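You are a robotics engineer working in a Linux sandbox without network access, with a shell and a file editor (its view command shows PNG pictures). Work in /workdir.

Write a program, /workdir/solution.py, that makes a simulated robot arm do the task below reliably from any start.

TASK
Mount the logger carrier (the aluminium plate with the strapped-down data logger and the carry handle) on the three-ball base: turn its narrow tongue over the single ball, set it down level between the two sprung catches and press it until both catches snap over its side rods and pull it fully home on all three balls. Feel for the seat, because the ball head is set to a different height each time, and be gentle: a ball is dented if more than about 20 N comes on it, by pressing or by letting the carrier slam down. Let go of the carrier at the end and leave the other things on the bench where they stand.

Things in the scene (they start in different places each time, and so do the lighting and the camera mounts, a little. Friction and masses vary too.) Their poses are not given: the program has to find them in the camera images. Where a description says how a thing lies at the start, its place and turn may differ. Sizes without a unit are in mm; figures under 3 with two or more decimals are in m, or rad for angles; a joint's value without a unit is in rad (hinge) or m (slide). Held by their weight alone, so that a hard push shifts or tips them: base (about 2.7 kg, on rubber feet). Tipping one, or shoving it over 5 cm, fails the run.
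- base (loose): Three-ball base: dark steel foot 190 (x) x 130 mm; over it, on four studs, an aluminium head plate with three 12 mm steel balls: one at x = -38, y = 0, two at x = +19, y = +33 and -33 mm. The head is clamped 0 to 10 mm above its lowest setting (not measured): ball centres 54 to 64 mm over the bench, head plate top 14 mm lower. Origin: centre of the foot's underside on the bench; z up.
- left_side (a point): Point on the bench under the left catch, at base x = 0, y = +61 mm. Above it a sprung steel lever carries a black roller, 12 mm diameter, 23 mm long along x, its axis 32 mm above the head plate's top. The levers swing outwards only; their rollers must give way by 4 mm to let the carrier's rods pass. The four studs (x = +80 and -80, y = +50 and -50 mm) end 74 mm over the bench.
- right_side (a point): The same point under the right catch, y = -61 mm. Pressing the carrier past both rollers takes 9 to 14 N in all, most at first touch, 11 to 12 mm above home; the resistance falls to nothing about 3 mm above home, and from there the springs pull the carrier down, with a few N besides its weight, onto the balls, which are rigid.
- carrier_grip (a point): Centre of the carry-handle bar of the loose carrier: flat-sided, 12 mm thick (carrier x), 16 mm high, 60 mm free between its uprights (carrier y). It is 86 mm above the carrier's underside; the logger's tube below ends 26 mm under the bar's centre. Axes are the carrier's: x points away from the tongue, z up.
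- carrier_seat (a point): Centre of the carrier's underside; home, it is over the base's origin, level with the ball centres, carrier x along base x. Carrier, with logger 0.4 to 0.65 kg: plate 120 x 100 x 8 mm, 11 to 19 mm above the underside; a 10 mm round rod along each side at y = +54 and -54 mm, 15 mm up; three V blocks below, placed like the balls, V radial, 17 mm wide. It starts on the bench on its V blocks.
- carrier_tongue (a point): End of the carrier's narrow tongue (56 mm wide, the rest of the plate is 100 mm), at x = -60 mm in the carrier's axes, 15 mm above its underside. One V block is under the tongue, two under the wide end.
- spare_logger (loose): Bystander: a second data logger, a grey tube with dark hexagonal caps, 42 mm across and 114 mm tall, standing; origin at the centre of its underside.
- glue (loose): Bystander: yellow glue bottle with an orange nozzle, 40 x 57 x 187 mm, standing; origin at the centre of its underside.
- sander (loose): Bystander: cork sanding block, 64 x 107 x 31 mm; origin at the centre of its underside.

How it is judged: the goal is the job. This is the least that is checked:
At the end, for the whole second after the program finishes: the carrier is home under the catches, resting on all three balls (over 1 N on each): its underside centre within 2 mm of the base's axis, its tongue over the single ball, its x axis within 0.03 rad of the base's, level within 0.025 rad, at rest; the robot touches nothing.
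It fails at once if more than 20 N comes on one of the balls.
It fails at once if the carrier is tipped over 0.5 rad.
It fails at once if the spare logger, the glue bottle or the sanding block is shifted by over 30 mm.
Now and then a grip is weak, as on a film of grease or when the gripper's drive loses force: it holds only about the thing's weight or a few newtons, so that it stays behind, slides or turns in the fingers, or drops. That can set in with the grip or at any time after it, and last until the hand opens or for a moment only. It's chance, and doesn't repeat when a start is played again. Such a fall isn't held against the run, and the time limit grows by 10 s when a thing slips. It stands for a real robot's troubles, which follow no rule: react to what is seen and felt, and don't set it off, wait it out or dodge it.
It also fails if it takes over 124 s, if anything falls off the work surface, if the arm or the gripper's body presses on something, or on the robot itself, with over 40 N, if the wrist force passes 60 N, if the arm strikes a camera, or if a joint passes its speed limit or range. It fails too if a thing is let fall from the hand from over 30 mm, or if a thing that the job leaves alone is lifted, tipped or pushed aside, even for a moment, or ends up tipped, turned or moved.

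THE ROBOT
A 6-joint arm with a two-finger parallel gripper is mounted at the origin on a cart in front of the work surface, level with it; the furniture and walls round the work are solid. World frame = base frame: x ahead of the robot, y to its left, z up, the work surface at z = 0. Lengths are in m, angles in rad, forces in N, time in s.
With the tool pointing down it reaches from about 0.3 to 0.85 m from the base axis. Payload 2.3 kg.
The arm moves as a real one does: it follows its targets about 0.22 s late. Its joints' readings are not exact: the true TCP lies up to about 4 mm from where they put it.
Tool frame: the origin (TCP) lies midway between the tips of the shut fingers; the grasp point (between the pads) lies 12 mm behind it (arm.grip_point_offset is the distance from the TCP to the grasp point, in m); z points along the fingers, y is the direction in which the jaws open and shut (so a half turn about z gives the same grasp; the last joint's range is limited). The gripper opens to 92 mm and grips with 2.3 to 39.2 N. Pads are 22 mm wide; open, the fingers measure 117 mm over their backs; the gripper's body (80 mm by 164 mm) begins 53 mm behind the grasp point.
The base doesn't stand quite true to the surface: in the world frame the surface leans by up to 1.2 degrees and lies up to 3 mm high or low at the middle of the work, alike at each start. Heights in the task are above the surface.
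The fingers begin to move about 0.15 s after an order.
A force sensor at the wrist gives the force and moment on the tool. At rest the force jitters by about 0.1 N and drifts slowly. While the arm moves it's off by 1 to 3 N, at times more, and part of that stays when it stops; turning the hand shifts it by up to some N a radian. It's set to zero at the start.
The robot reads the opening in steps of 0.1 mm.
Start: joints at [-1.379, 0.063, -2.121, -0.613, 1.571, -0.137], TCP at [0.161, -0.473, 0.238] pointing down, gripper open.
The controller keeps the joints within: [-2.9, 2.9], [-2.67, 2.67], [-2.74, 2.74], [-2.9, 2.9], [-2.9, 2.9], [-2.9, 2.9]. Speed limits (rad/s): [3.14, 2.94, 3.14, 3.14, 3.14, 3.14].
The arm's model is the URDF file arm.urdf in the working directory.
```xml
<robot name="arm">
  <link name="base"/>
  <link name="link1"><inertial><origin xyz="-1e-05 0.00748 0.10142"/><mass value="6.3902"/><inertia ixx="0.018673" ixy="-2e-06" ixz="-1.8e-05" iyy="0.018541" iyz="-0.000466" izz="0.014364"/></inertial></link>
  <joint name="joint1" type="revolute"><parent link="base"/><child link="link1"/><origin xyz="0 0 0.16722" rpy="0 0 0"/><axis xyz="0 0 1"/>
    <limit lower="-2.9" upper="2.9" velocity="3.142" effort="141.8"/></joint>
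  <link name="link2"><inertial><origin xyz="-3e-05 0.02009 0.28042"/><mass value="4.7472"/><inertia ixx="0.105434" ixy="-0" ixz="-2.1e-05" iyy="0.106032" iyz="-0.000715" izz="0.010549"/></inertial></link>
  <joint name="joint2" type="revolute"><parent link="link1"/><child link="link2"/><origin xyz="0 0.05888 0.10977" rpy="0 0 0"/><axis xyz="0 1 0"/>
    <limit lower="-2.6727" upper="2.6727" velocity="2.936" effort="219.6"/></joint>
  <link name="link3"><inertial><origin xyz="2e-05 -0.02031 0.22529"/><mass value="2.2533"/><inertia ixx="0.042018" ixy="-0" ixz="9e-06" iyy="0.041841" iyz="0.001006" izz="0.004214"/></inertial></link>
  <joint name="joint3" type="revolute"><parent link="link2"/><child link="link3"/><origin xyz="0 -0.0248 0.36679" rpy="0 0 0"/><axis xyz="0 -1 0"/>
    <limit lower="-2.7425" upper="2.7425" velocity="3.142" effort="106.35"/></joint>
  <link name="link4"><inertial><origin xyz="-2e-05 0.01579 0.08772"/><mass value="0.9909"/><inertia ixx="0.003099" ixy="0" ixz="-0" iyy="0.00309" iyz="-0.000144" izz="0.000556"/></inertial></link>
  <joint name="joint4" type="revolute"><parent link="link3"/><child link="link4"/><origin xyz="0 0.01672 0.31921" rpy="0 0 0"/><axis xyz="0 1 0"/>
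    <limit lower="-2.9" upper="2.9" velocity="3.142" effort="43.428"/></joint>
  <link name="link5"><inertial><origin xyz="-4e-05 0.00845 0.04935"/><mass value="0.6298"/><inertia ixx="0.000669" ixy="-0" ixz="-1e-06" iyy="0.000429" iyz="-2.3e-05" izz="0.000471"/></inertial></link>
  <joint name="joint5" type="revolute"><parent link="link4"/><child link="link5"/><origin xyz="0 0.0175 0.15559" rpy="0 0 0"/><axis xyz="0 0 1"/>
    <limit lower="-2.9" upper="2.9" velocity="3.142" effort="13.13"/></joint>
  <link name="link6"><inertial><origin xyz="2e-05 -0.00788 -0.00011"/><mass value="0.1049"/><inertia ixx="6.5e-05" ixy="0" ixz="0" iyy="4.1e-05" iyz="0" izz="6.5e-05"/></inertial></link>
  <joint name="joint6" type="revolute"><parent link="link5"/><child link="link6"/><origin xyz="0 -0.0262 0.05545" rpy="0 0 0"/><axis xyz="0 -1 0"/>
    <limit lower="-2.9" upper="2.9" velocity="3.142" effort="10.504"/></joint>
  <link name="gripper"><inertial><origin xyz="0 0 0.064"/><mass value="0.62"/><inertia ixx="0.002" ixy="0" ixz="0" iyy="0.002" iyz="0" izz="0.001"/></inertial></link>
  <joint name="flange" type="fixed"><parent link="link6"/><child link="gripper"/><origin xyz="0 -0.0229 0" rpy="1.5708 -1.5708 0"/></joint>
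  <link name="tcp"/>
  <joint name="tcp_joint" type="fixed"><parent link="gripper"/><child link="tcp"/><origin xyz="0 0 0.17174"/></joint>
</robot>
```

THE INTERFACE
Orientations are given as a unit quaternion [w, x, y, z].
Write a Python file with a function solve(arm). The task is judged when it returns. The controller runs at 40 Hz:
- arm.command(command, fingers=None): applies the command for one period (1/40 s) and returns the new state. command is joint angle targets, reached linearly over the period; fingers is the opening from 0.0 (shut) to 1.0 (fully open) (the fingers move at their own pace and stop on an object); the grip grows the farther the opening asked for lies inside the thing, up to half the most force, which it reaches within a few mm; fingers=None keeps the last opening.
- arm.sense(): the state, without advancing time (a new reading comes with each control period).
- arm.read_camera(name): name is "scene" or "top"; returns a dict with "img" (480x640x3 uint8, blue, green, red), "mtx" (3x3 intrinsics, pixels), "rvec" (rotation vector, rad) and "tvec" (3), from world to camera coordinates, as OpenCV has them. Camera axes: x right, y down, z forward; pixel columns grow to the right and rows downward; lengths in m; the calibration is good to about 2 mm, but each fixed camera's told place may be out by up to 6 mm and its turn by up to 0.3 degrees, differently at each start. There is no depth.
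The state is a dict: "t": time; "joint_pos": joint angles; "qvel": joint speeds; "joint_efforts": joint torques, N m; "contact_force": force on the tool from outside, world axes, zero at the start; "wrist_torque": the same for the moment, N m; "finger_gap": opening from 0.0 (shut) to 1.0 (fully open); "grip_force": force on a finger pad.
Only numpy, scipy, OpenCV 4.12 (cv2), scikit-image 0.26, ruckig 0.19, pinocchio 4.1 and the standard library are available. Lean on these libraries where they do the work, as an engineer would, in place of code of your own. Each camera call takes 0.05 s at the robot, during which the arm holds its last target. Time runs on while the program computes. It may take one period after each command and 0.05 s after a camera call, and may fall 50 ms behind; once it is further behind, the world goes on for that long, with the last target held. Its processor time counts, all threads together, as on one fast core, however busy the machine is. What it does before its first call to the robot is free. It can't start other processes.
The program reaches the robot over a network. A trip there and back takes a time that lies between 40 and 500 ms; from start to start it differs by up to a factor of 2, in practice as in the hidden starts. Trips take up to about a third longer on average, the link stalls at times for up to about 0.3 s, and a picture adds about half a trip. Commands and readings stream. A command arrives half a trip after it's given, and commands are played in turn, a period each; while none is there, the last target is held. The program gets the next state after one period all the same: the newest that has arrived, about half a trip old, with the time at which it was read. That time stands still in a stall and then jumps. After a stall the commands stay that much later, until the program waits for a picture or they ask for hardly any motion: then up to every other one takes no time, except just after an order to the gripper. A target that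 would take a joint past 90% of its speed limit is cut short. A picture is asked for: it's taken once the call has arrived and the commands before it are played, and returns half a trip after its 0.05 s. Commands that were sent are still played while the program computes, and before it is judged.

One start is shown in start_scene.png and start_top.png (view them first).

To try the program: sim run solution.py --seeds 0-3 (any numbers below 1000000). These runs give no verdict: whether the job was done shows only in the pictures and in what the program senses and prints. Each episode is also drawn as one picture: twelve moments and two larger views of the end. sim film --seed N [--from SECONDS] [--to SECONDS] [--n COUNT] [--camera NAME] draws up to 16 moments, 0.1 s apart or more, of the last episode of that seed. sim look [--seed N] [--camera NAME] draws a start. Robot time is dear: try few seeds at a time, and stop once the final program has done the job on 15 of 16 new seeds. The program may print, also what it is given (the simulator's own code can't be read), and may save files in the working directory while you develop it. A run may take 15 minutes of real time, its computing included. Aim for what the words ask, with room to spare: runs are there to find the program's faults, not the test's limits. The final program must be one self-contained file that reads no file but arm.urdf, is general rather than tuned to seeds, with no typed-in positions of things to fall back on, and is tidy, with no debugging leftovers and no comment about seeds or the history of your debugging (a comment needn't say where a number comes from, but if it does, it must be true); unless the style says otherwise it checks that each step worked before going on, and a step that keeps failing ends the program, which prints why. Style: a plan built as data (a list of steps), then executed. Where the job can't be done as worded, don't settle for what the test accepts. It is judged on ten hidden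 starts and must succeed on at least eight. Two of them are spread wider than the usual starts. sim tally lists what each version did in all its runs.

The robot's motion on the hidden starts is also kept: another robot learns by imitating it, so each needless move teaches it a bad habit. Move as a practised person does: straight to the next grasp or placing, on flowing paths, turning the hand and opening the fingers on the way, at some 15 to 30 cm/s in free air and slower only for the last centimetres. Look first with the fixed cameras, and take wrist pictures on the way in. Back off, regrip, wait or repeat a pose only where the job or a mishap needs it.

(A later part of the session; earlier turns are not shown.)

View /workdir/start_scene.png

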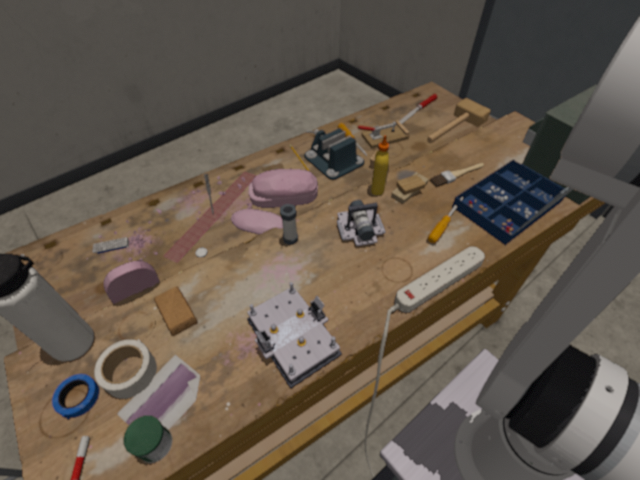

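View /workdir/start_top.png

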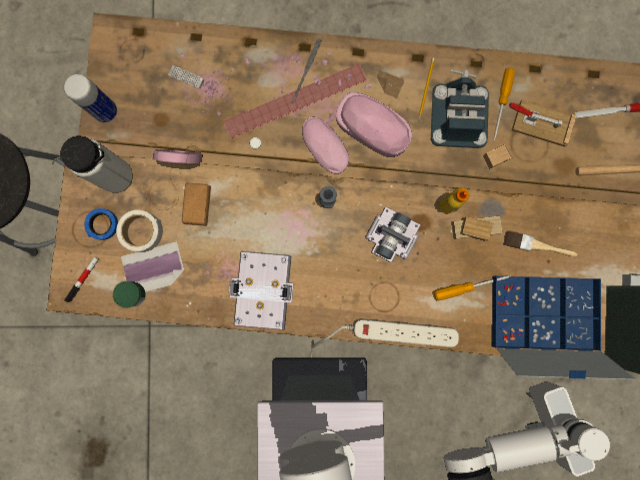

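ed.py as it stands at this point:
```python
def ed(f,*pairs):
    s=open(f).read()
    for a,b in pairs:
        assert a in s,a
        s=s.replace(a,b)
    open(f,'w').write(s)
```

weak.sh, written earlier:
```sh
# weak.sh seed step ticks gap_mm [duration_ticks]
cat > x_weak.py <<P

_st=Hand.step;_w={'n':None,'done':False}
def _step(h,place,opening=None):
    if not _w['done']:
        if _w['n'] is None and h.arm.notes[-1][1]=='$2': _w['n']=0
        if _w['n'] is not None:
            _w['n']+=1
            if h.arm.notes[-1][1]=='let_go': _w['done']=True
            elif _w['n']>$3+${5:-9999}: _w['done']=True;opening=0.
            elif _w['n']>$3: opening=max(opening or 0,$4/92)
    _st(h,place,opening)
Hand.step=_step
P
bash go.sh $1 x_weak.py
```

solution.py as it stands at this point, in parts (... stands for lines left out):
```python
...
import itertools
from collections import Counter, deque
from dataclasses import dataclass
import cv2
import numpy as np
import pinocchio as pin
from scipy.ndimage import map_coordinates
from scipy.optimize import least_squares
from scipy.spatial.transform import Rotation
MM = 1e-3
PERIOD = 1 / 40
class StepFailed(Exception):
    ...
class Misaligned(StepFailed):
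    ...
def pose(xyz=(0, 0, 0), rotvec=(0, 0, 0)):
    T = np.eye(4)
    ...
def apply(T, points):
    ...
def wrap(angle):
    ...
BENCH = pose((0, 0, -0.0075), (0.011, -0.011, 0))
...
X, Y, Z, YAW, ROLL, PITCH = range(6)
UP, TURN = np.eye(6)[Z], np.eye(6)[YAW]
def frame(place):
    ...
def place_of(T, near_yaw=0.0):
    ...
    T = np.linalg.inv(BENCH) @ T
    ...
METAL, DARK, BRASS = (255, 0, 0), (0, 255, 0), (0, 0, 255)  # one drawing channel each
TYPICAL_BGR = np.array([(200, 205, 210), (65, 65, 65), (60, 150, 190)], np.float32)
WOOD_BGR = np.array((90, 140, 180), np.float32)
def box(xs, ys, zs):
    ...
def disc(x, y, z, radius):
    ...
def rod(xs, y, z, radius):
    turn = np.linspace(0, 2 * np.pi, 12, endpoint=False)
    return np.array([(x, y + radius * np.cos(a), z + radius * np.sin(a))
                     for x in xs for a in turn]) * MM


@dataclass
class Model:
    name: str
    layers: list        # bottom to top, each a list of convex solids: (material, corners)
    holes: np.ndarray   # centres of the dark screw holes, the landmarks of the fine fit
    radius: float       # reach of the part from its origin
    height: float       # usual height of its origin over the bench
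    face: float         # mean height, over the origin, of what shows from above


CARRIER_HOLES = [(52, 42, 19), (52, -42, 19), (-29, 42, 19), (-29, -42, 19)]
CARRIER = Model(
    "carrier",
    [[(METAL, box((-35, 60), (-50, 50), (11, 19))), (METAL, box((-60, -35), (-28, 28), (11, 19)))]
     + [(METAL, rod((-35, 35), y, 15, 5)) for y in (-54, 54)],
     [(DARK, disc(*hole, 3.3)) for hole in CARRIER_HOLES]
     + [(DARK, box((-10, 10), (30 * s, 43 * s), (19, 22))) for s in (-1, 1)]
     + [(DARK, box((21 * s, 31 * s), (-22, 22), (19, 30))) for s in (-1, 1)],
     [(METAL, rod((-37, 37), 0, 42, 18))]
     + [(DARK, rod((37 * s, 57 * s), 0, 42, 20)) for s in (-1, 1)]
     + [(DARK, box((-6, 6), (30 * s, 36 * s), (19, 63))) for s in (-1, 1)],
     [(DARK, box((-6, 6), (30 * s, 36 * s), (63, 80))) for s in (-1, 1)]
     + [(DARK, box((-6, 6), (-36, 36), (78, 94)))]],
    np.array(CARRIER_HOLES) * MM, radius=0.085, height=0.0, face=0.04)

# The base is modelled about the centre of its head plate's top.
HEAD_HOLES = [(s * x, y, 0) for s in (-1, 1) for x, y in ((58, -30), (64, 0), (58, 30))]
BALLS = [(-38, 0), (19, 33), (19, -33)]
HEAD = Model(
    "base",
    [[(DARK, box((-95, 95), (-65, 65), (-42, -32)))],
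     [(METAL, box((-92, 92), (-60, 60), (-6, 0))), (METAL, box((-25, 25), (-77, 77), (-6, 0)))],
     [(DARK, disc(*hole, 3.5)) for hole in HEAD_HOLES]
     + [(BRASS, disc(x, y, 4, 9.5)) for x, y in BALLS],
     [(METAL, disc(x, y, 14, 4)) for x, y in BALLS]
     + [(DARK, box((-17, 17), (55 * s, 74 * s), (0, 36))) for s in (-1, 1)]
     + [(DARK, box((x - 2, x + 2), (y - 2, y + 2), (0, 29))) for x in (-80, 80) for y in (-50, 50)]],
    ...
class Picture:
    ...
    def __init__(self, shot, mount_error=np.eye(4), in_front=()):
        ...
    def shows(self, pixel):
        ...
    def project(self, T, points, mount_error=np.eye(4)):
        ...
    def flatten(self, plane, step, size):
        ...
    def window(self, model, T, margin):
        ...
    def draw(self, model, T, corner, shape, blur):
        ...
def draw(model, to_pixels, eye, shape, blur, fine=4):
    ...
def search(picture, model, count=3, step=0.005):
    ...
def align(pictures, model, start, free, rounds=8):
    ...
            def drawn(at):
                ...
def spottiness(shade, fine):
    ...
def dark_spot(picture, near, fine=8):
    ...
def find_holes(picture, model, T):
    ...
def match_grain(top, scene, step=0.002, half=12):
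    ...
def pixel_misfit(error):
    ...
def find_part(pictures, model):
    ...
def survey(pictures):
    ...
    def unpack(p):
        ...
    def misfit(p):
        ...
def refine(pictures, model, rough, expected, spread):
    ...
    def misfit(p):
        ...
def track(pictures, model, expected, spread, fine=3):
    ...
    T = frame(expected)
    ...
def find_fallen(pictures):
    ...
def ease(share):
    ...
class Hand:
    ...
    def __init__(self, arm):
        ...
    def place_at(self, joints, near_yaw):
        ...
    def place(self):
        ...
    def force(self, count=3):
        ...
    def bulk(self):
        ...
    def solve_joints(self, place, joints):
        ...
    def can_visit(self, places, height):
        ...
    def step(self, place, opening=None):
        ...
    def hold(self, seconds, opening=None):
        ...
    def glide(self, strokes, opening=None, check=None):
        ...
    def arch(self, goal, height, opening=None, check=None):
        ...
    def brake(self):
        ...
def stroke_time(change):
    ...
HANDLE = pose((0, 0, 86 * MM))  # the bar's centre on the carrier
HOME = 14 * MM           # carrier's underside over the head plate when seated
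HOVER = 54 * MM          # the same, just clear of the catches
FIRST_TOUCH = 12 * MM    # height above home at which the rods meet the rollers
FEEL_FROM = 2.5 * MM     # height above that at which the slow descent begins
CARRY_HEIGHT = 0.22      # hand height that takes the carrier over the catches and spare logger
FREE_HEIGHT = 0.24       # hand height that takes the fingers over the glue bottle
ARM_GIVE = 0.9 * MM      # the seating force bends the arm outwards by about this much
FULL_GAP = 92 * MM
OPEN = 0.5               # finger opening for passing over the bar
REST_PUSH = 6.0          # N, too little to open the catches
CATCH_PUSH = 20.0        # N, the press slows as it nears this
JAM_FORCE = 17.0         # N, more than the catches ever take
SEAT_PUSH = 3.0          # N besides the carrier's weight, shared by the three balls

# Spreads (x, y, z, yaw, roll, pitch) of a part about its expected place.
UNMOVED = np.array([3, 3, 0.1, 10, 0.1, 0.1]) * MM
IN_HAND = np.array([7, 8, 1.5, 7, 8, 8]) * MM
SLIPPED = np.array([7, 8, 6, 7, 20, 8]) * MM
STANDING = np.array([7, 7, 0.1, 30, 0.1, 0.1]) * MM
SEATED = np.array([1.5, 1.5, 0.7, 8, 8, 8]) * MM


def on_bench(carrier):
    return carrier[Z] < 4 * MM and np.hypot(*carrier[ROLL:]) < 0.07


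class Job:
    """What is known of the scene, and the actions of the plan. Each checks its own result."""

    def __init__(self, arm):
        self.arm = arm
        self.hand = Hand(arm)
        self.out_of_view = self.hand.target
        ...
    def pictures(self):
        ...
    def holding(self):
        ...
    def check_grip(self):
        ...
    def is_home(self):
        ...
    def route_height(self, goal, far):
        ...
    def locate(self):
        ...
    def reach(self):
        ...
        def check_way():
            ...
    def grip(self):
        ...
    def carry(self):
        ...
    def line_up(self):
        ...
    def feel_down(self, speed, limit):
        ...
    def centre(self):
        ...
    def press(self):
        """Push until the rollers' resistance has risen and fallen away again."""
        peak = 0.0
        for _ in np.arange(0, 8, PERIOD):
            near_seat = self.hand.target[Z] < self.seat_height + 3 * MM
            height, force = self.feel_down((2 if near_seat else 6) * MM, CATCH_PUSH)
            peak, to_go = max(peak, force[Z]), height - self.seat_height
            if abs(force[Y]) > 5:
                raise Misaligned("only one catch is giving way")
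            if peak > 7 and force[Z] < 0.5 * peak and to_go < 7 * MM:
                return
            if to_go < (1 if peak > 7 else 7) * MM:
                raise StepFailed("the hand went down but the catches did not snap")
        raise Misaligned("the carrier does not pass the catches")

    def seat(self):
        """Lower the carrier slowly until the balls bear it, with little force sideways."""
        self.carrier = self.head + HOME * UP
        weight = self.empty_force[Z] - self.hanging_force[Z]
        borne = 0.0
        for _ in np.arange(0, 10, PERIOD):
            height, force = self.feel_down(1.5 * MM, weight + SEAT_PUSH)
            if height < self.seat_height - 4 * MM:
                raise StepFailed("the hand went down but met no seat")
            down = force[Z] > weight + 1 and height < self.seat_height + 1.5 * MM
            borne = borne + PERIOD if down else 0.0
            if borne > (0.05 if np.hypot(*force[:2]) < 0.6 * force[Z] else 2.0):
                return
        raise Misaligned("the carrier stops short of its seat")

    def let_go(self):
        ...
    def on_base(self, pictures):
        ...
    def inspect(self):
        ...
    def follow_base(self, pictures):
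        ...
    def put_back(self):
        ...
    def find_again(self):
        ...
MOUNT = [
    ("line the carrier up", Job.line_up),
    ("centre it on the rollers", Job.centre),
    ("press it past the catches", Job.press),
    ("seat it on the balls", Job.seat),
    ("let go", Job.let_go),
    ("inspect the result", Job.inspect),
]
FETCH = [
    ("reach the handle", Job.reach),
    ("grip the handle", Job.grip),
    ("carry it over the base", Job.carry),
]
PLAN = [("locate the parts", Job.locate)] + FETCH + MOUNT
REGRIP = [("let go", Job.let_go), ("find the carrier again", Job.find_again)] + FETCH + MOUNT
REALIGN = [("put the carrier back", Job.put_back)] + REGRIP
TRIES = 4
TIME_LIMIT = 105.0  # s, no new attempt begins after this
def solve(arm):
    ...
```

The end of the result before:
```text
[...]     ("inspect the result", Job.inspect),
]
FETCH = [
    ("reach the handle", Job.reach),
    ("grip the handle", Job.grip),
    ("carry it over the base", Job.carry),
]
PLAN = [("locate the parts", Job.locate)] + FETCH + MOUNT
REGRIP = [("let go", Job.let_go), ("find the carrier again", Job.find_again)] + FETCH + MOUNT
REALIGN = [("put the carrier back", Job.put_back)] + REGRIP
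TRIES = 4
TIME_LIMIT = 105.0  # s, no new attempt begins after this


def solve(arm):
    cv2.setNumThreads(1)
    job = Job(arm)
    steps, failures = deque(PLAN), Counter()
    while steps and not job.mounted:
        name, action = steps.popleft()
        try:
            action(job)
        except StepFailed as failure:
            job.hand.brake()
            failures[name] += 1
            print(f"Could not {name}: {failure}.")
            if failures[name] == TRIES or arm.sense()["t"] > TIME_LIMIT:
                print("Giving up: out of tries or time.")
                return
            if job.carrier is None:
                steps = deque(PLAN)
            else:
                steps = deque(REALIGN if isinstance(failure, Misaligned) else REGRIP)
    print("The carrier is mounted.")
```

```bash
cd /workdir; python3 - <<'E'
from ed import ed
ed('p3_job.py',('(1 if peak > 7 else 7)','(-2 if peak > 7 else 7)'),
('''            if height < self.seat_height - 4 * MM:
''','''            if force[Z] < weight - 1.5:  # still hanging from the hand, so the seat lies lower
                self.seat_height = min(self.seat_height, height + 2 * MM)
            if height < self.seat_height - 4 * MM:
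'''),('# N, too little to open the catches','# N, too little to pass the catches'),('the actions of the plan. Each checks its own result.','the actions of the plan with their checks.'))
ed('p1_vis.py',('(0, 29))) for x','(0, 29)))\n        for x'))
E
bash weak.sh 8 press 0 12.6 34; sim run solution.py --seeds 100-103
```

```text
seed 8: ran (53.83 s, 1.89 s of it while the program computed)
  peaks {'wrist_N': 18.18, 'joint_speed': 0.61}
    0.00 locate    2.20 reach [533.1 196.8  45.2 202.4   0.    0. ] [ 483.5 -204.     0.  -938.1    0.     0. ]
    5.06 grip    6.20 carry    9.33 line_up       track carrier 0.0015 [ 2.8 -2.3 -0.   1.1 -1.5  1.2] 5
    11.95 centre    14.43 press       press peak 11.8 Fy -3.9..0.7 Mx -0.08..0.02
    15.78 seat    Could not seat it on the balls: the carrier is jammed.
    16.33 put_back    23.30 let_go    25.28 find_again       track base 0.0001 [-0.   0.   0.   0.3 -0.  -0. ] 12
       track carrier 0.0001 [-0.3 -6.   0.   6.7  0.   0. ] 3
       track base 0.0001 [-0.  -0.  -0.   0.1 -0.  -0. ] 12
       track carrier 0.0007 [ 1.9 -1.   0.3  3.2 -1.   2.2] 1
       track carrier 0.0007 [-0.4  2.5 -0.2 -2.  -0.2 -0.8] 0
    31.92 reach [533.1 196.8  45.2 202.9  -0.   -0. ] [ 482.9 -209.8    0.  -931.4    0.     0. ]
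    34.59 grip    35.74 carry    38.94 line_up       track carrier 0.0015 [ 2.7 -2.1 -0.1  0.3 -1.5  1.3] 5
    41.51 centre    43.98 press       press peak 12.9 Fy -0.4..0.7 Mx -0.04..0.02
    45.54 seat       seat: touch-based -1.0 felt -1.0 [1.4 0.4 7.2] w [ 0.5 -0.   5.1]
    48.92 let_go    50.62 inspect       track carrier 0.0007 [-0.8 -0.9 -0.  -0.9  0.7 -0.2] 2
       track carrier 0.0007 [-0.1  0.1 -0.2 -0.6 -1.6  1. ] 5
    The carrier is mounted.
seed 8 drawn, picture: /workdir/pics/film_44_8.png
1 run
seed 100: ran (22.8 s, 1.0 s of it while the program computed)
  peaks (forces smoothed over 0.04 s; joint_speed as a share of its limit): {'wrist_N': 7.48, 'joint_speed': 0.3}
  printed:
    The carrier is mounted.
seed 101: ran (22.87 s, 0.97 s of it while the program computed)
  peaks (forces smoothed over 0.04 s; joint_speed as a share of its limit): {'wrist_N': 9.3, 'joint_speed': 0.4}
  printed:
    The carrier is mounted.
seed 102: ran (23.82 s, 0.96 s of it while the program computed)
  peaks (forces smoothed over 0.04 s; joint_speed as a share of its limit): {'wrist_N': 7.53, 'joint_speed': 0.63}
  printed:
    The carrier is mounted.
seed 103: ran (23.93 s, 1.02 s of it while the program computed)
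  peaks (forces smoothed over 0.04 s; joint_speed as a share of its limit): {'wrist_N': 10.24, 'joint_speed': 0.66}
  printed:
    The carrier is mounted.
seed 100 drawn, picture: /workdir/pics/film_48_100.png
seed 101 drawn, picture: /workdir/pics/film_48_101.png
seed 102 drawn, picture: /workdir/pics/film_48_102.png
seed 103 drawn, picture: /workdir/pics/film_48_103.png
4 run
```

```bash
cd /workdir; for r in 104-109 110-115; do sim run solution.py --seeds $r | grep -v -e printed: -e drawn | sed 's/peaks (.*):/peaks/'; done; python3 - <<'E'
import cv2,glob,numpy as np
T=[]
for s in range(100,116):
    im=cv2.imread(glob.glob(f'/workdir/pics/film_*_{s}.png')[0])[675:,600:];t=cv2.resize(im[170:370,150:430],None,fx=1.75,fy=1.75,interpolation=cv2.INTER_CUBIC);t=((t/255)**.7*255).astype('u1');cv2.putText(t,str(s),(5,20),0,.7,(0,255,255),2);T.append(t)
cv2.imwrite('/workdir/cmp.png',np.vstack([np.hstack(T[i:i+4]) for i in range(0,16,4)]))
E
```

View /workdir/cmp.png

```text
seed 104: ran (22.98 s, 1.08 s of it while the program computed)
  peaks {'wrist_N': 8.29, 'joint_speed': 0.62}
    The carrier is mounted.
seed 105: ran (24.4 s, 0.99 s of it while the program computed)
  peaks {'wrist_N': 7.83, 'joint_speed': 0.51}
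    The carrier is mounted.
seed 106: ran (51.28 s, 1.12 s of it while the program computed)
  peaks {'wrist_N': 12.55, 'joint_speed': 0.54}
    Could not press it past the catches: only one catch is giving way.
    Could not carry it over the base: the handle slipped out of the fingers.
    The carrier is mounted.
seed 107: ran (22.84 s, 1.09 s of it while the program computed)
  peaks {'wrist_N': 9.13, 'joint_speed': 0.27}
    The carrier is mounted.
seed 108: ran (24.19 s, 0.9 s of it while the program computed)
  peaks {'wrist_N': 9.96, 'joint_speed': 0.55}
    The carrier is mounted.
seed 109: ran (23.61 s, 0.91 s of it while the program computed)
  peaks {'wrist_N': 8.1, 'joint_speed': 0.45}
    The carrier is mounted.
6 run
seed 110: ran (24.38 s, 0.99 s of it while the program computed)
  peaks {'wrist_N': 7.84, 'joint_speed': 0.65}
    The carrier is mounted.
seed 111: ran (24.09 s, 0.94 s of it while the program computed)
  peaks {'wrist_N': 10.86, 'joint_speed': 0.63}
    The carrier is mounted.
seed 112: ran (23.4 s, 0.91 s of it while the program computed)
  peaks {'wrist_N': 11.68, 'joint_speed': 0.59}
    The carrier is mounted.
seed 113: ran (25.06 s, 0.88 s of it while the program computed)
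  peaks {'wrist_N': 10.75, 'joint_speed': 0.64}
    The carrier is mounted.
seed 114: ran (23.88 s, 0.93 s of it while the program computed)
  peaks {'wrist_N': 7.55, 'joint_speed': 0.66}
    The carrier is mounted.
seed 115: ran (25.12 s, 0.96 s of it while the program computed)
  peaks {'wrist_N': 11.0, 'joint_speed': 0.67}
    The carrier is mounted.
6 run
```

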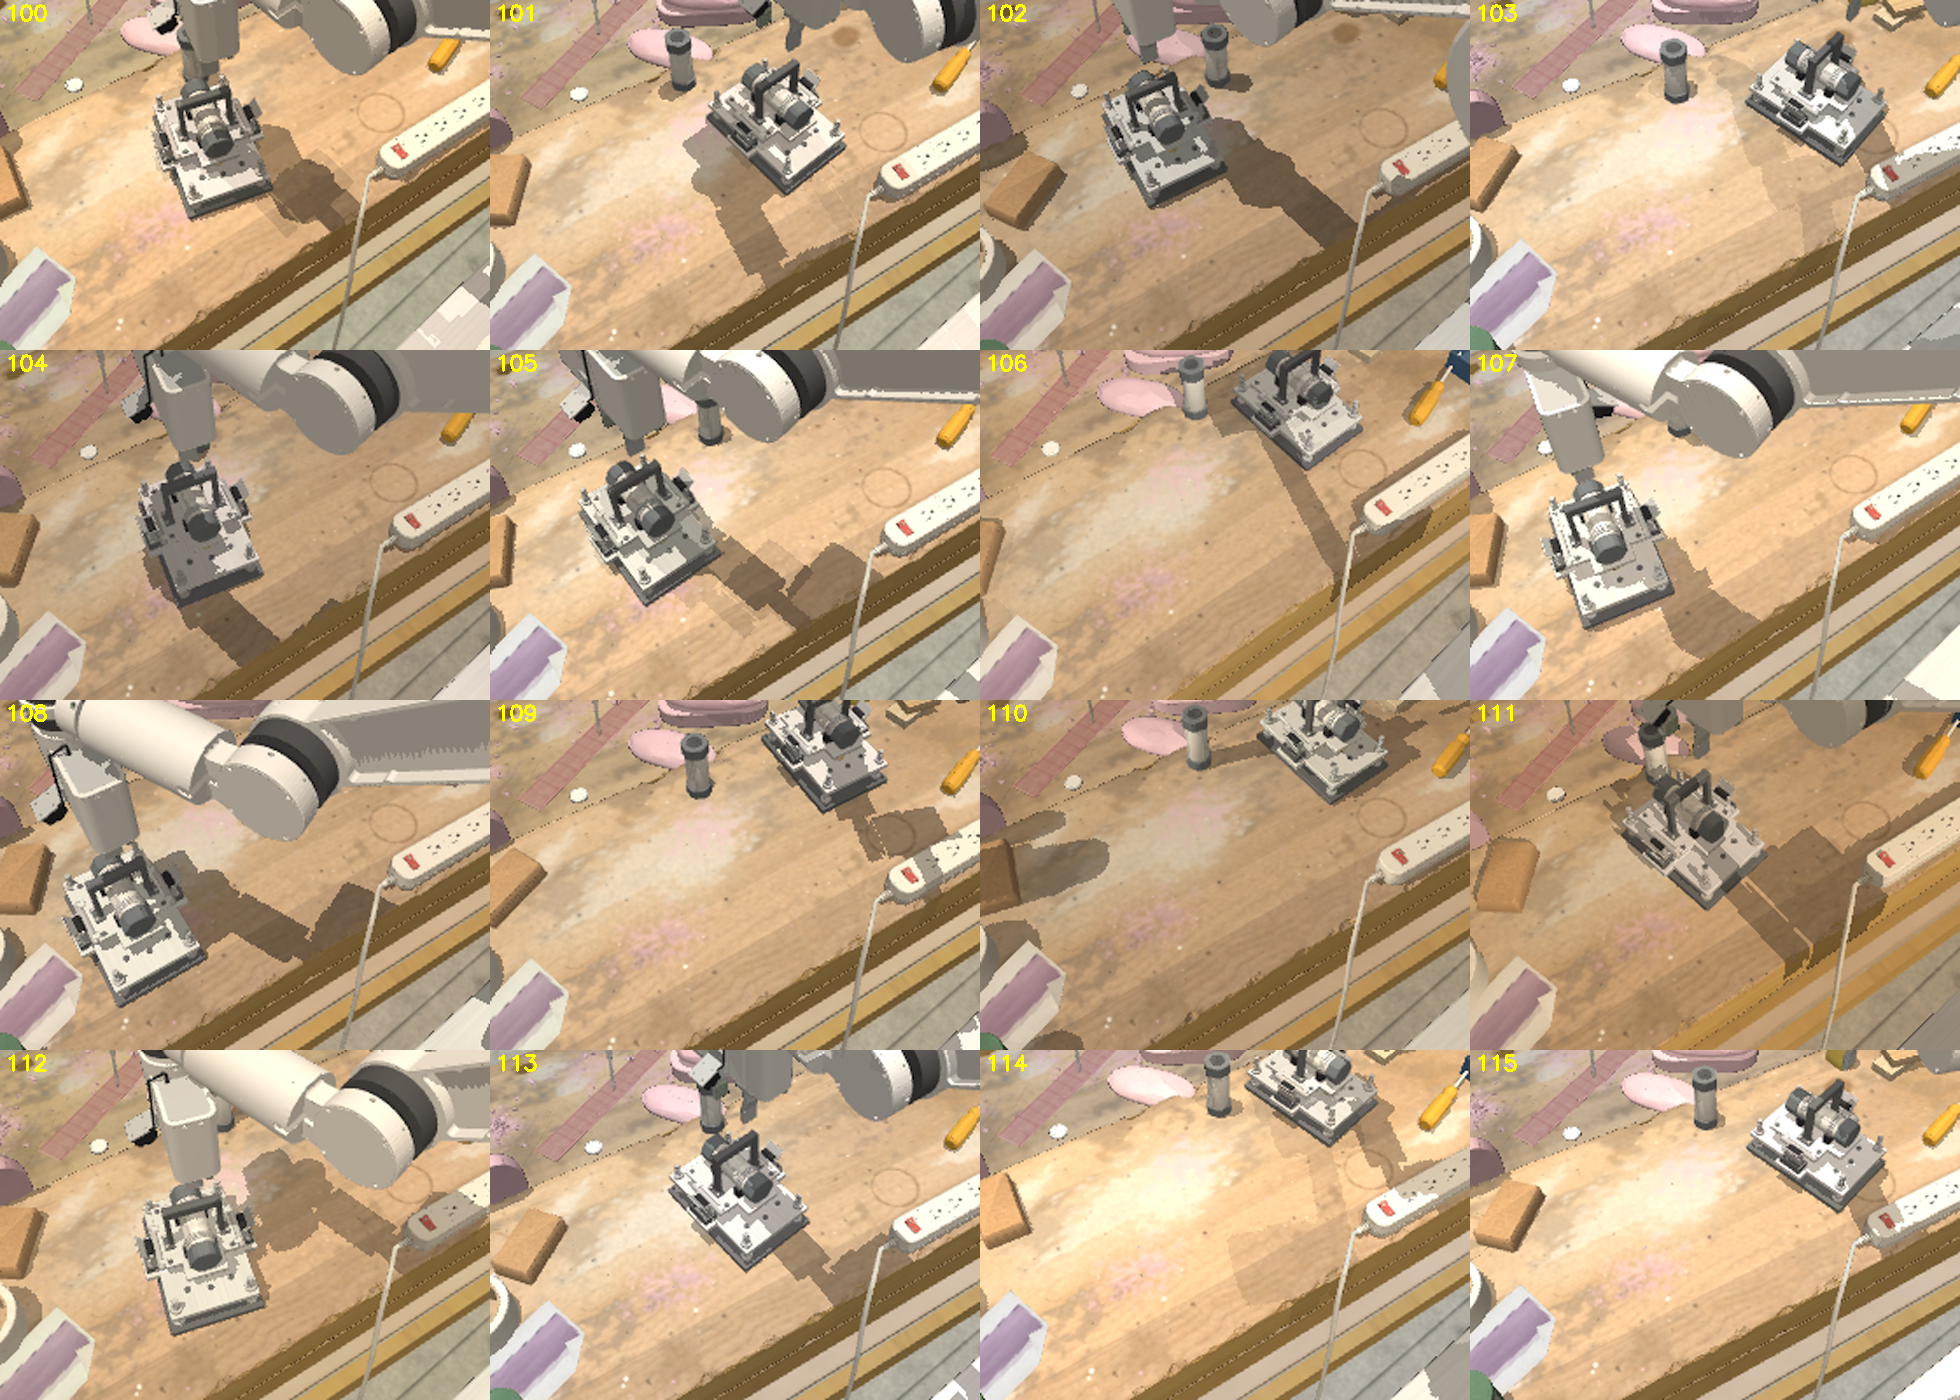

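```bash
cd /workdir; p=$(sim film --seed 106 --from 14 --to 36.5 --n 16 | grep -o '/workdir/.*png'); cp $p f.png; sim tally | tail -12; grep -n -i -e seed -e pickle -e 'open(' -e print solution.py; mkdir -p dev; mv t?.py x*.py p?_*.py *.sh *.log o.txt trial.py vis.py cap.py common.py ed.py plot.* z_*.png all_*.png avg.png cmp.png data dev/; ls
```

View /workdir/f.png

```text
version 11, trial.py: 1 runs, on seeds 8; peak wrist force 9 N, highest fall 0 mm, largest shift of a thing to be left alone 0 mm
version 12, trial.py: 2 runs, on seeds 6-7; peak wrist force 12 N, highest fall 0 mm, largest shift of a thing to be left alone 0 mm
version 13, trial.py: 1 runs, on seeds 9; peak wrist force 11 N, highest fall 0 mm, largest shift of a thing to be left alone 0 mm
version 14, trial.py: 1 runs, on seeds 10; peak wrist force 10 N, highest fall 0 mm, largest shift of a thing to be left alone 0 mm
version 15, trial.py: 1 runs, on seeds 11; peak wrist force 16 N, highest fall 0 mm, largest shift of a thing to be left alone 0 mm
version 16, trial.py: 1 runs, on seeds 10; peak wrist force 7 N, highest fall 0 mm, largest shift of a thing to be left alone 0 mm
version 17, trial.py: 1 runs, on seeds 9; peak wrist force 11 N, highest fall 112 mm, largest shift of a thing to be left alone 0 mm
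version 18, trial.py: 1 runs, on seeds 4; peak wrist force 21 N, highest fall 15 mm, largest shift of a thing to be left alone 0 mm
version 19, trial.py: 1 runs, on seeds 10; peak wrist force 14 N, highest fall 0 mm, largest shift of a thing to be left alone 0 mm
version 20, trial.py: 6 runs, on seeds 20-25; peak wrist force 12 N, highest fall 0 mm, largest shift of a thing to be left alone 0 mm
version 21, trial.py: 1 runs, on seeds 8; peak wrist force 18 N, highest fall 1 mm, largest shift of a thing to be left alone 0 mm
version 22, solution.py as it stands: 16 runs, on seeds 100-115; peak wrist force 13 N, highest fall 0 mm, largest shift of a thing to be left alone 0 mm
832:            print(f"Could not {name}: {failure}.")
834:                print("Giving up: out of tries or time.")
840:    print("The carrier is mounted.")
arm.urdf
dev
f.png
pics
solution.py
start_scene.png
start_top.png
```

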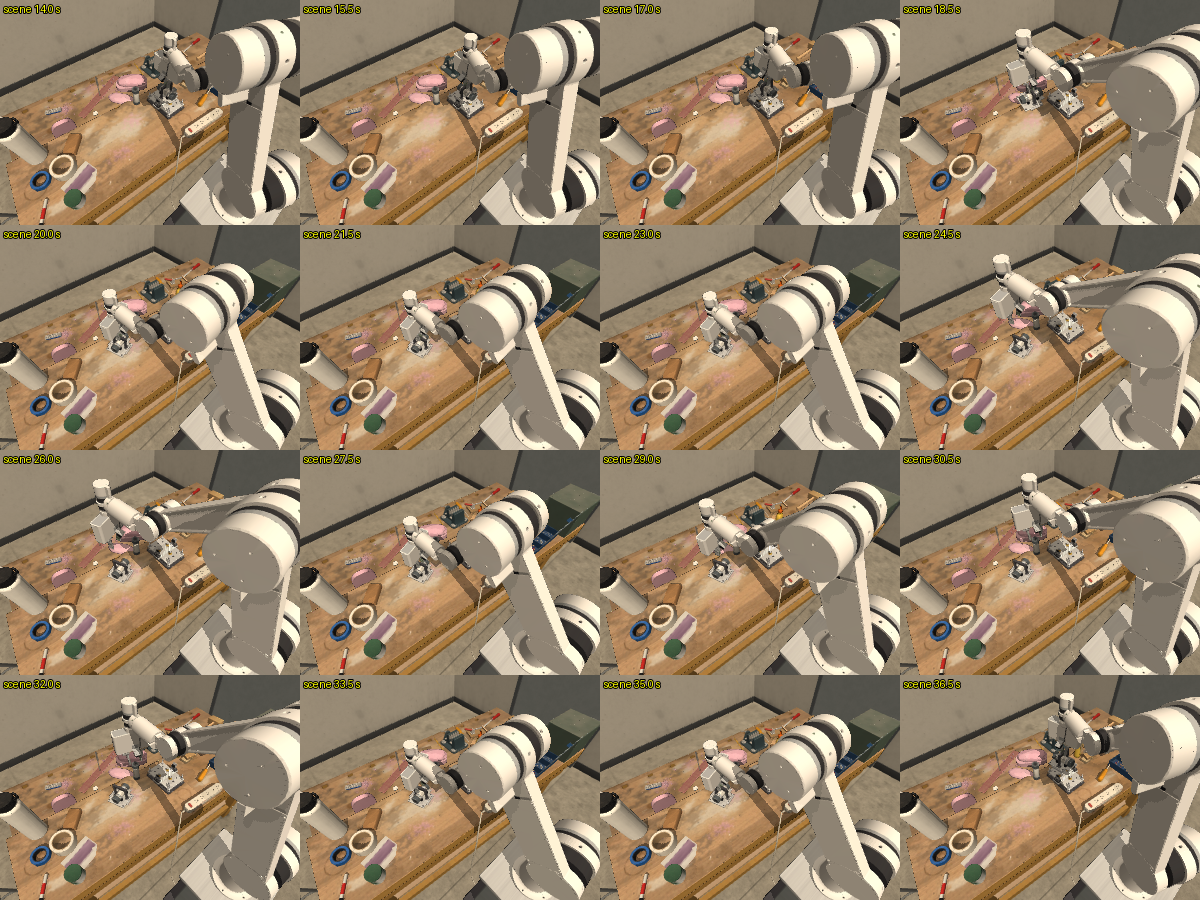

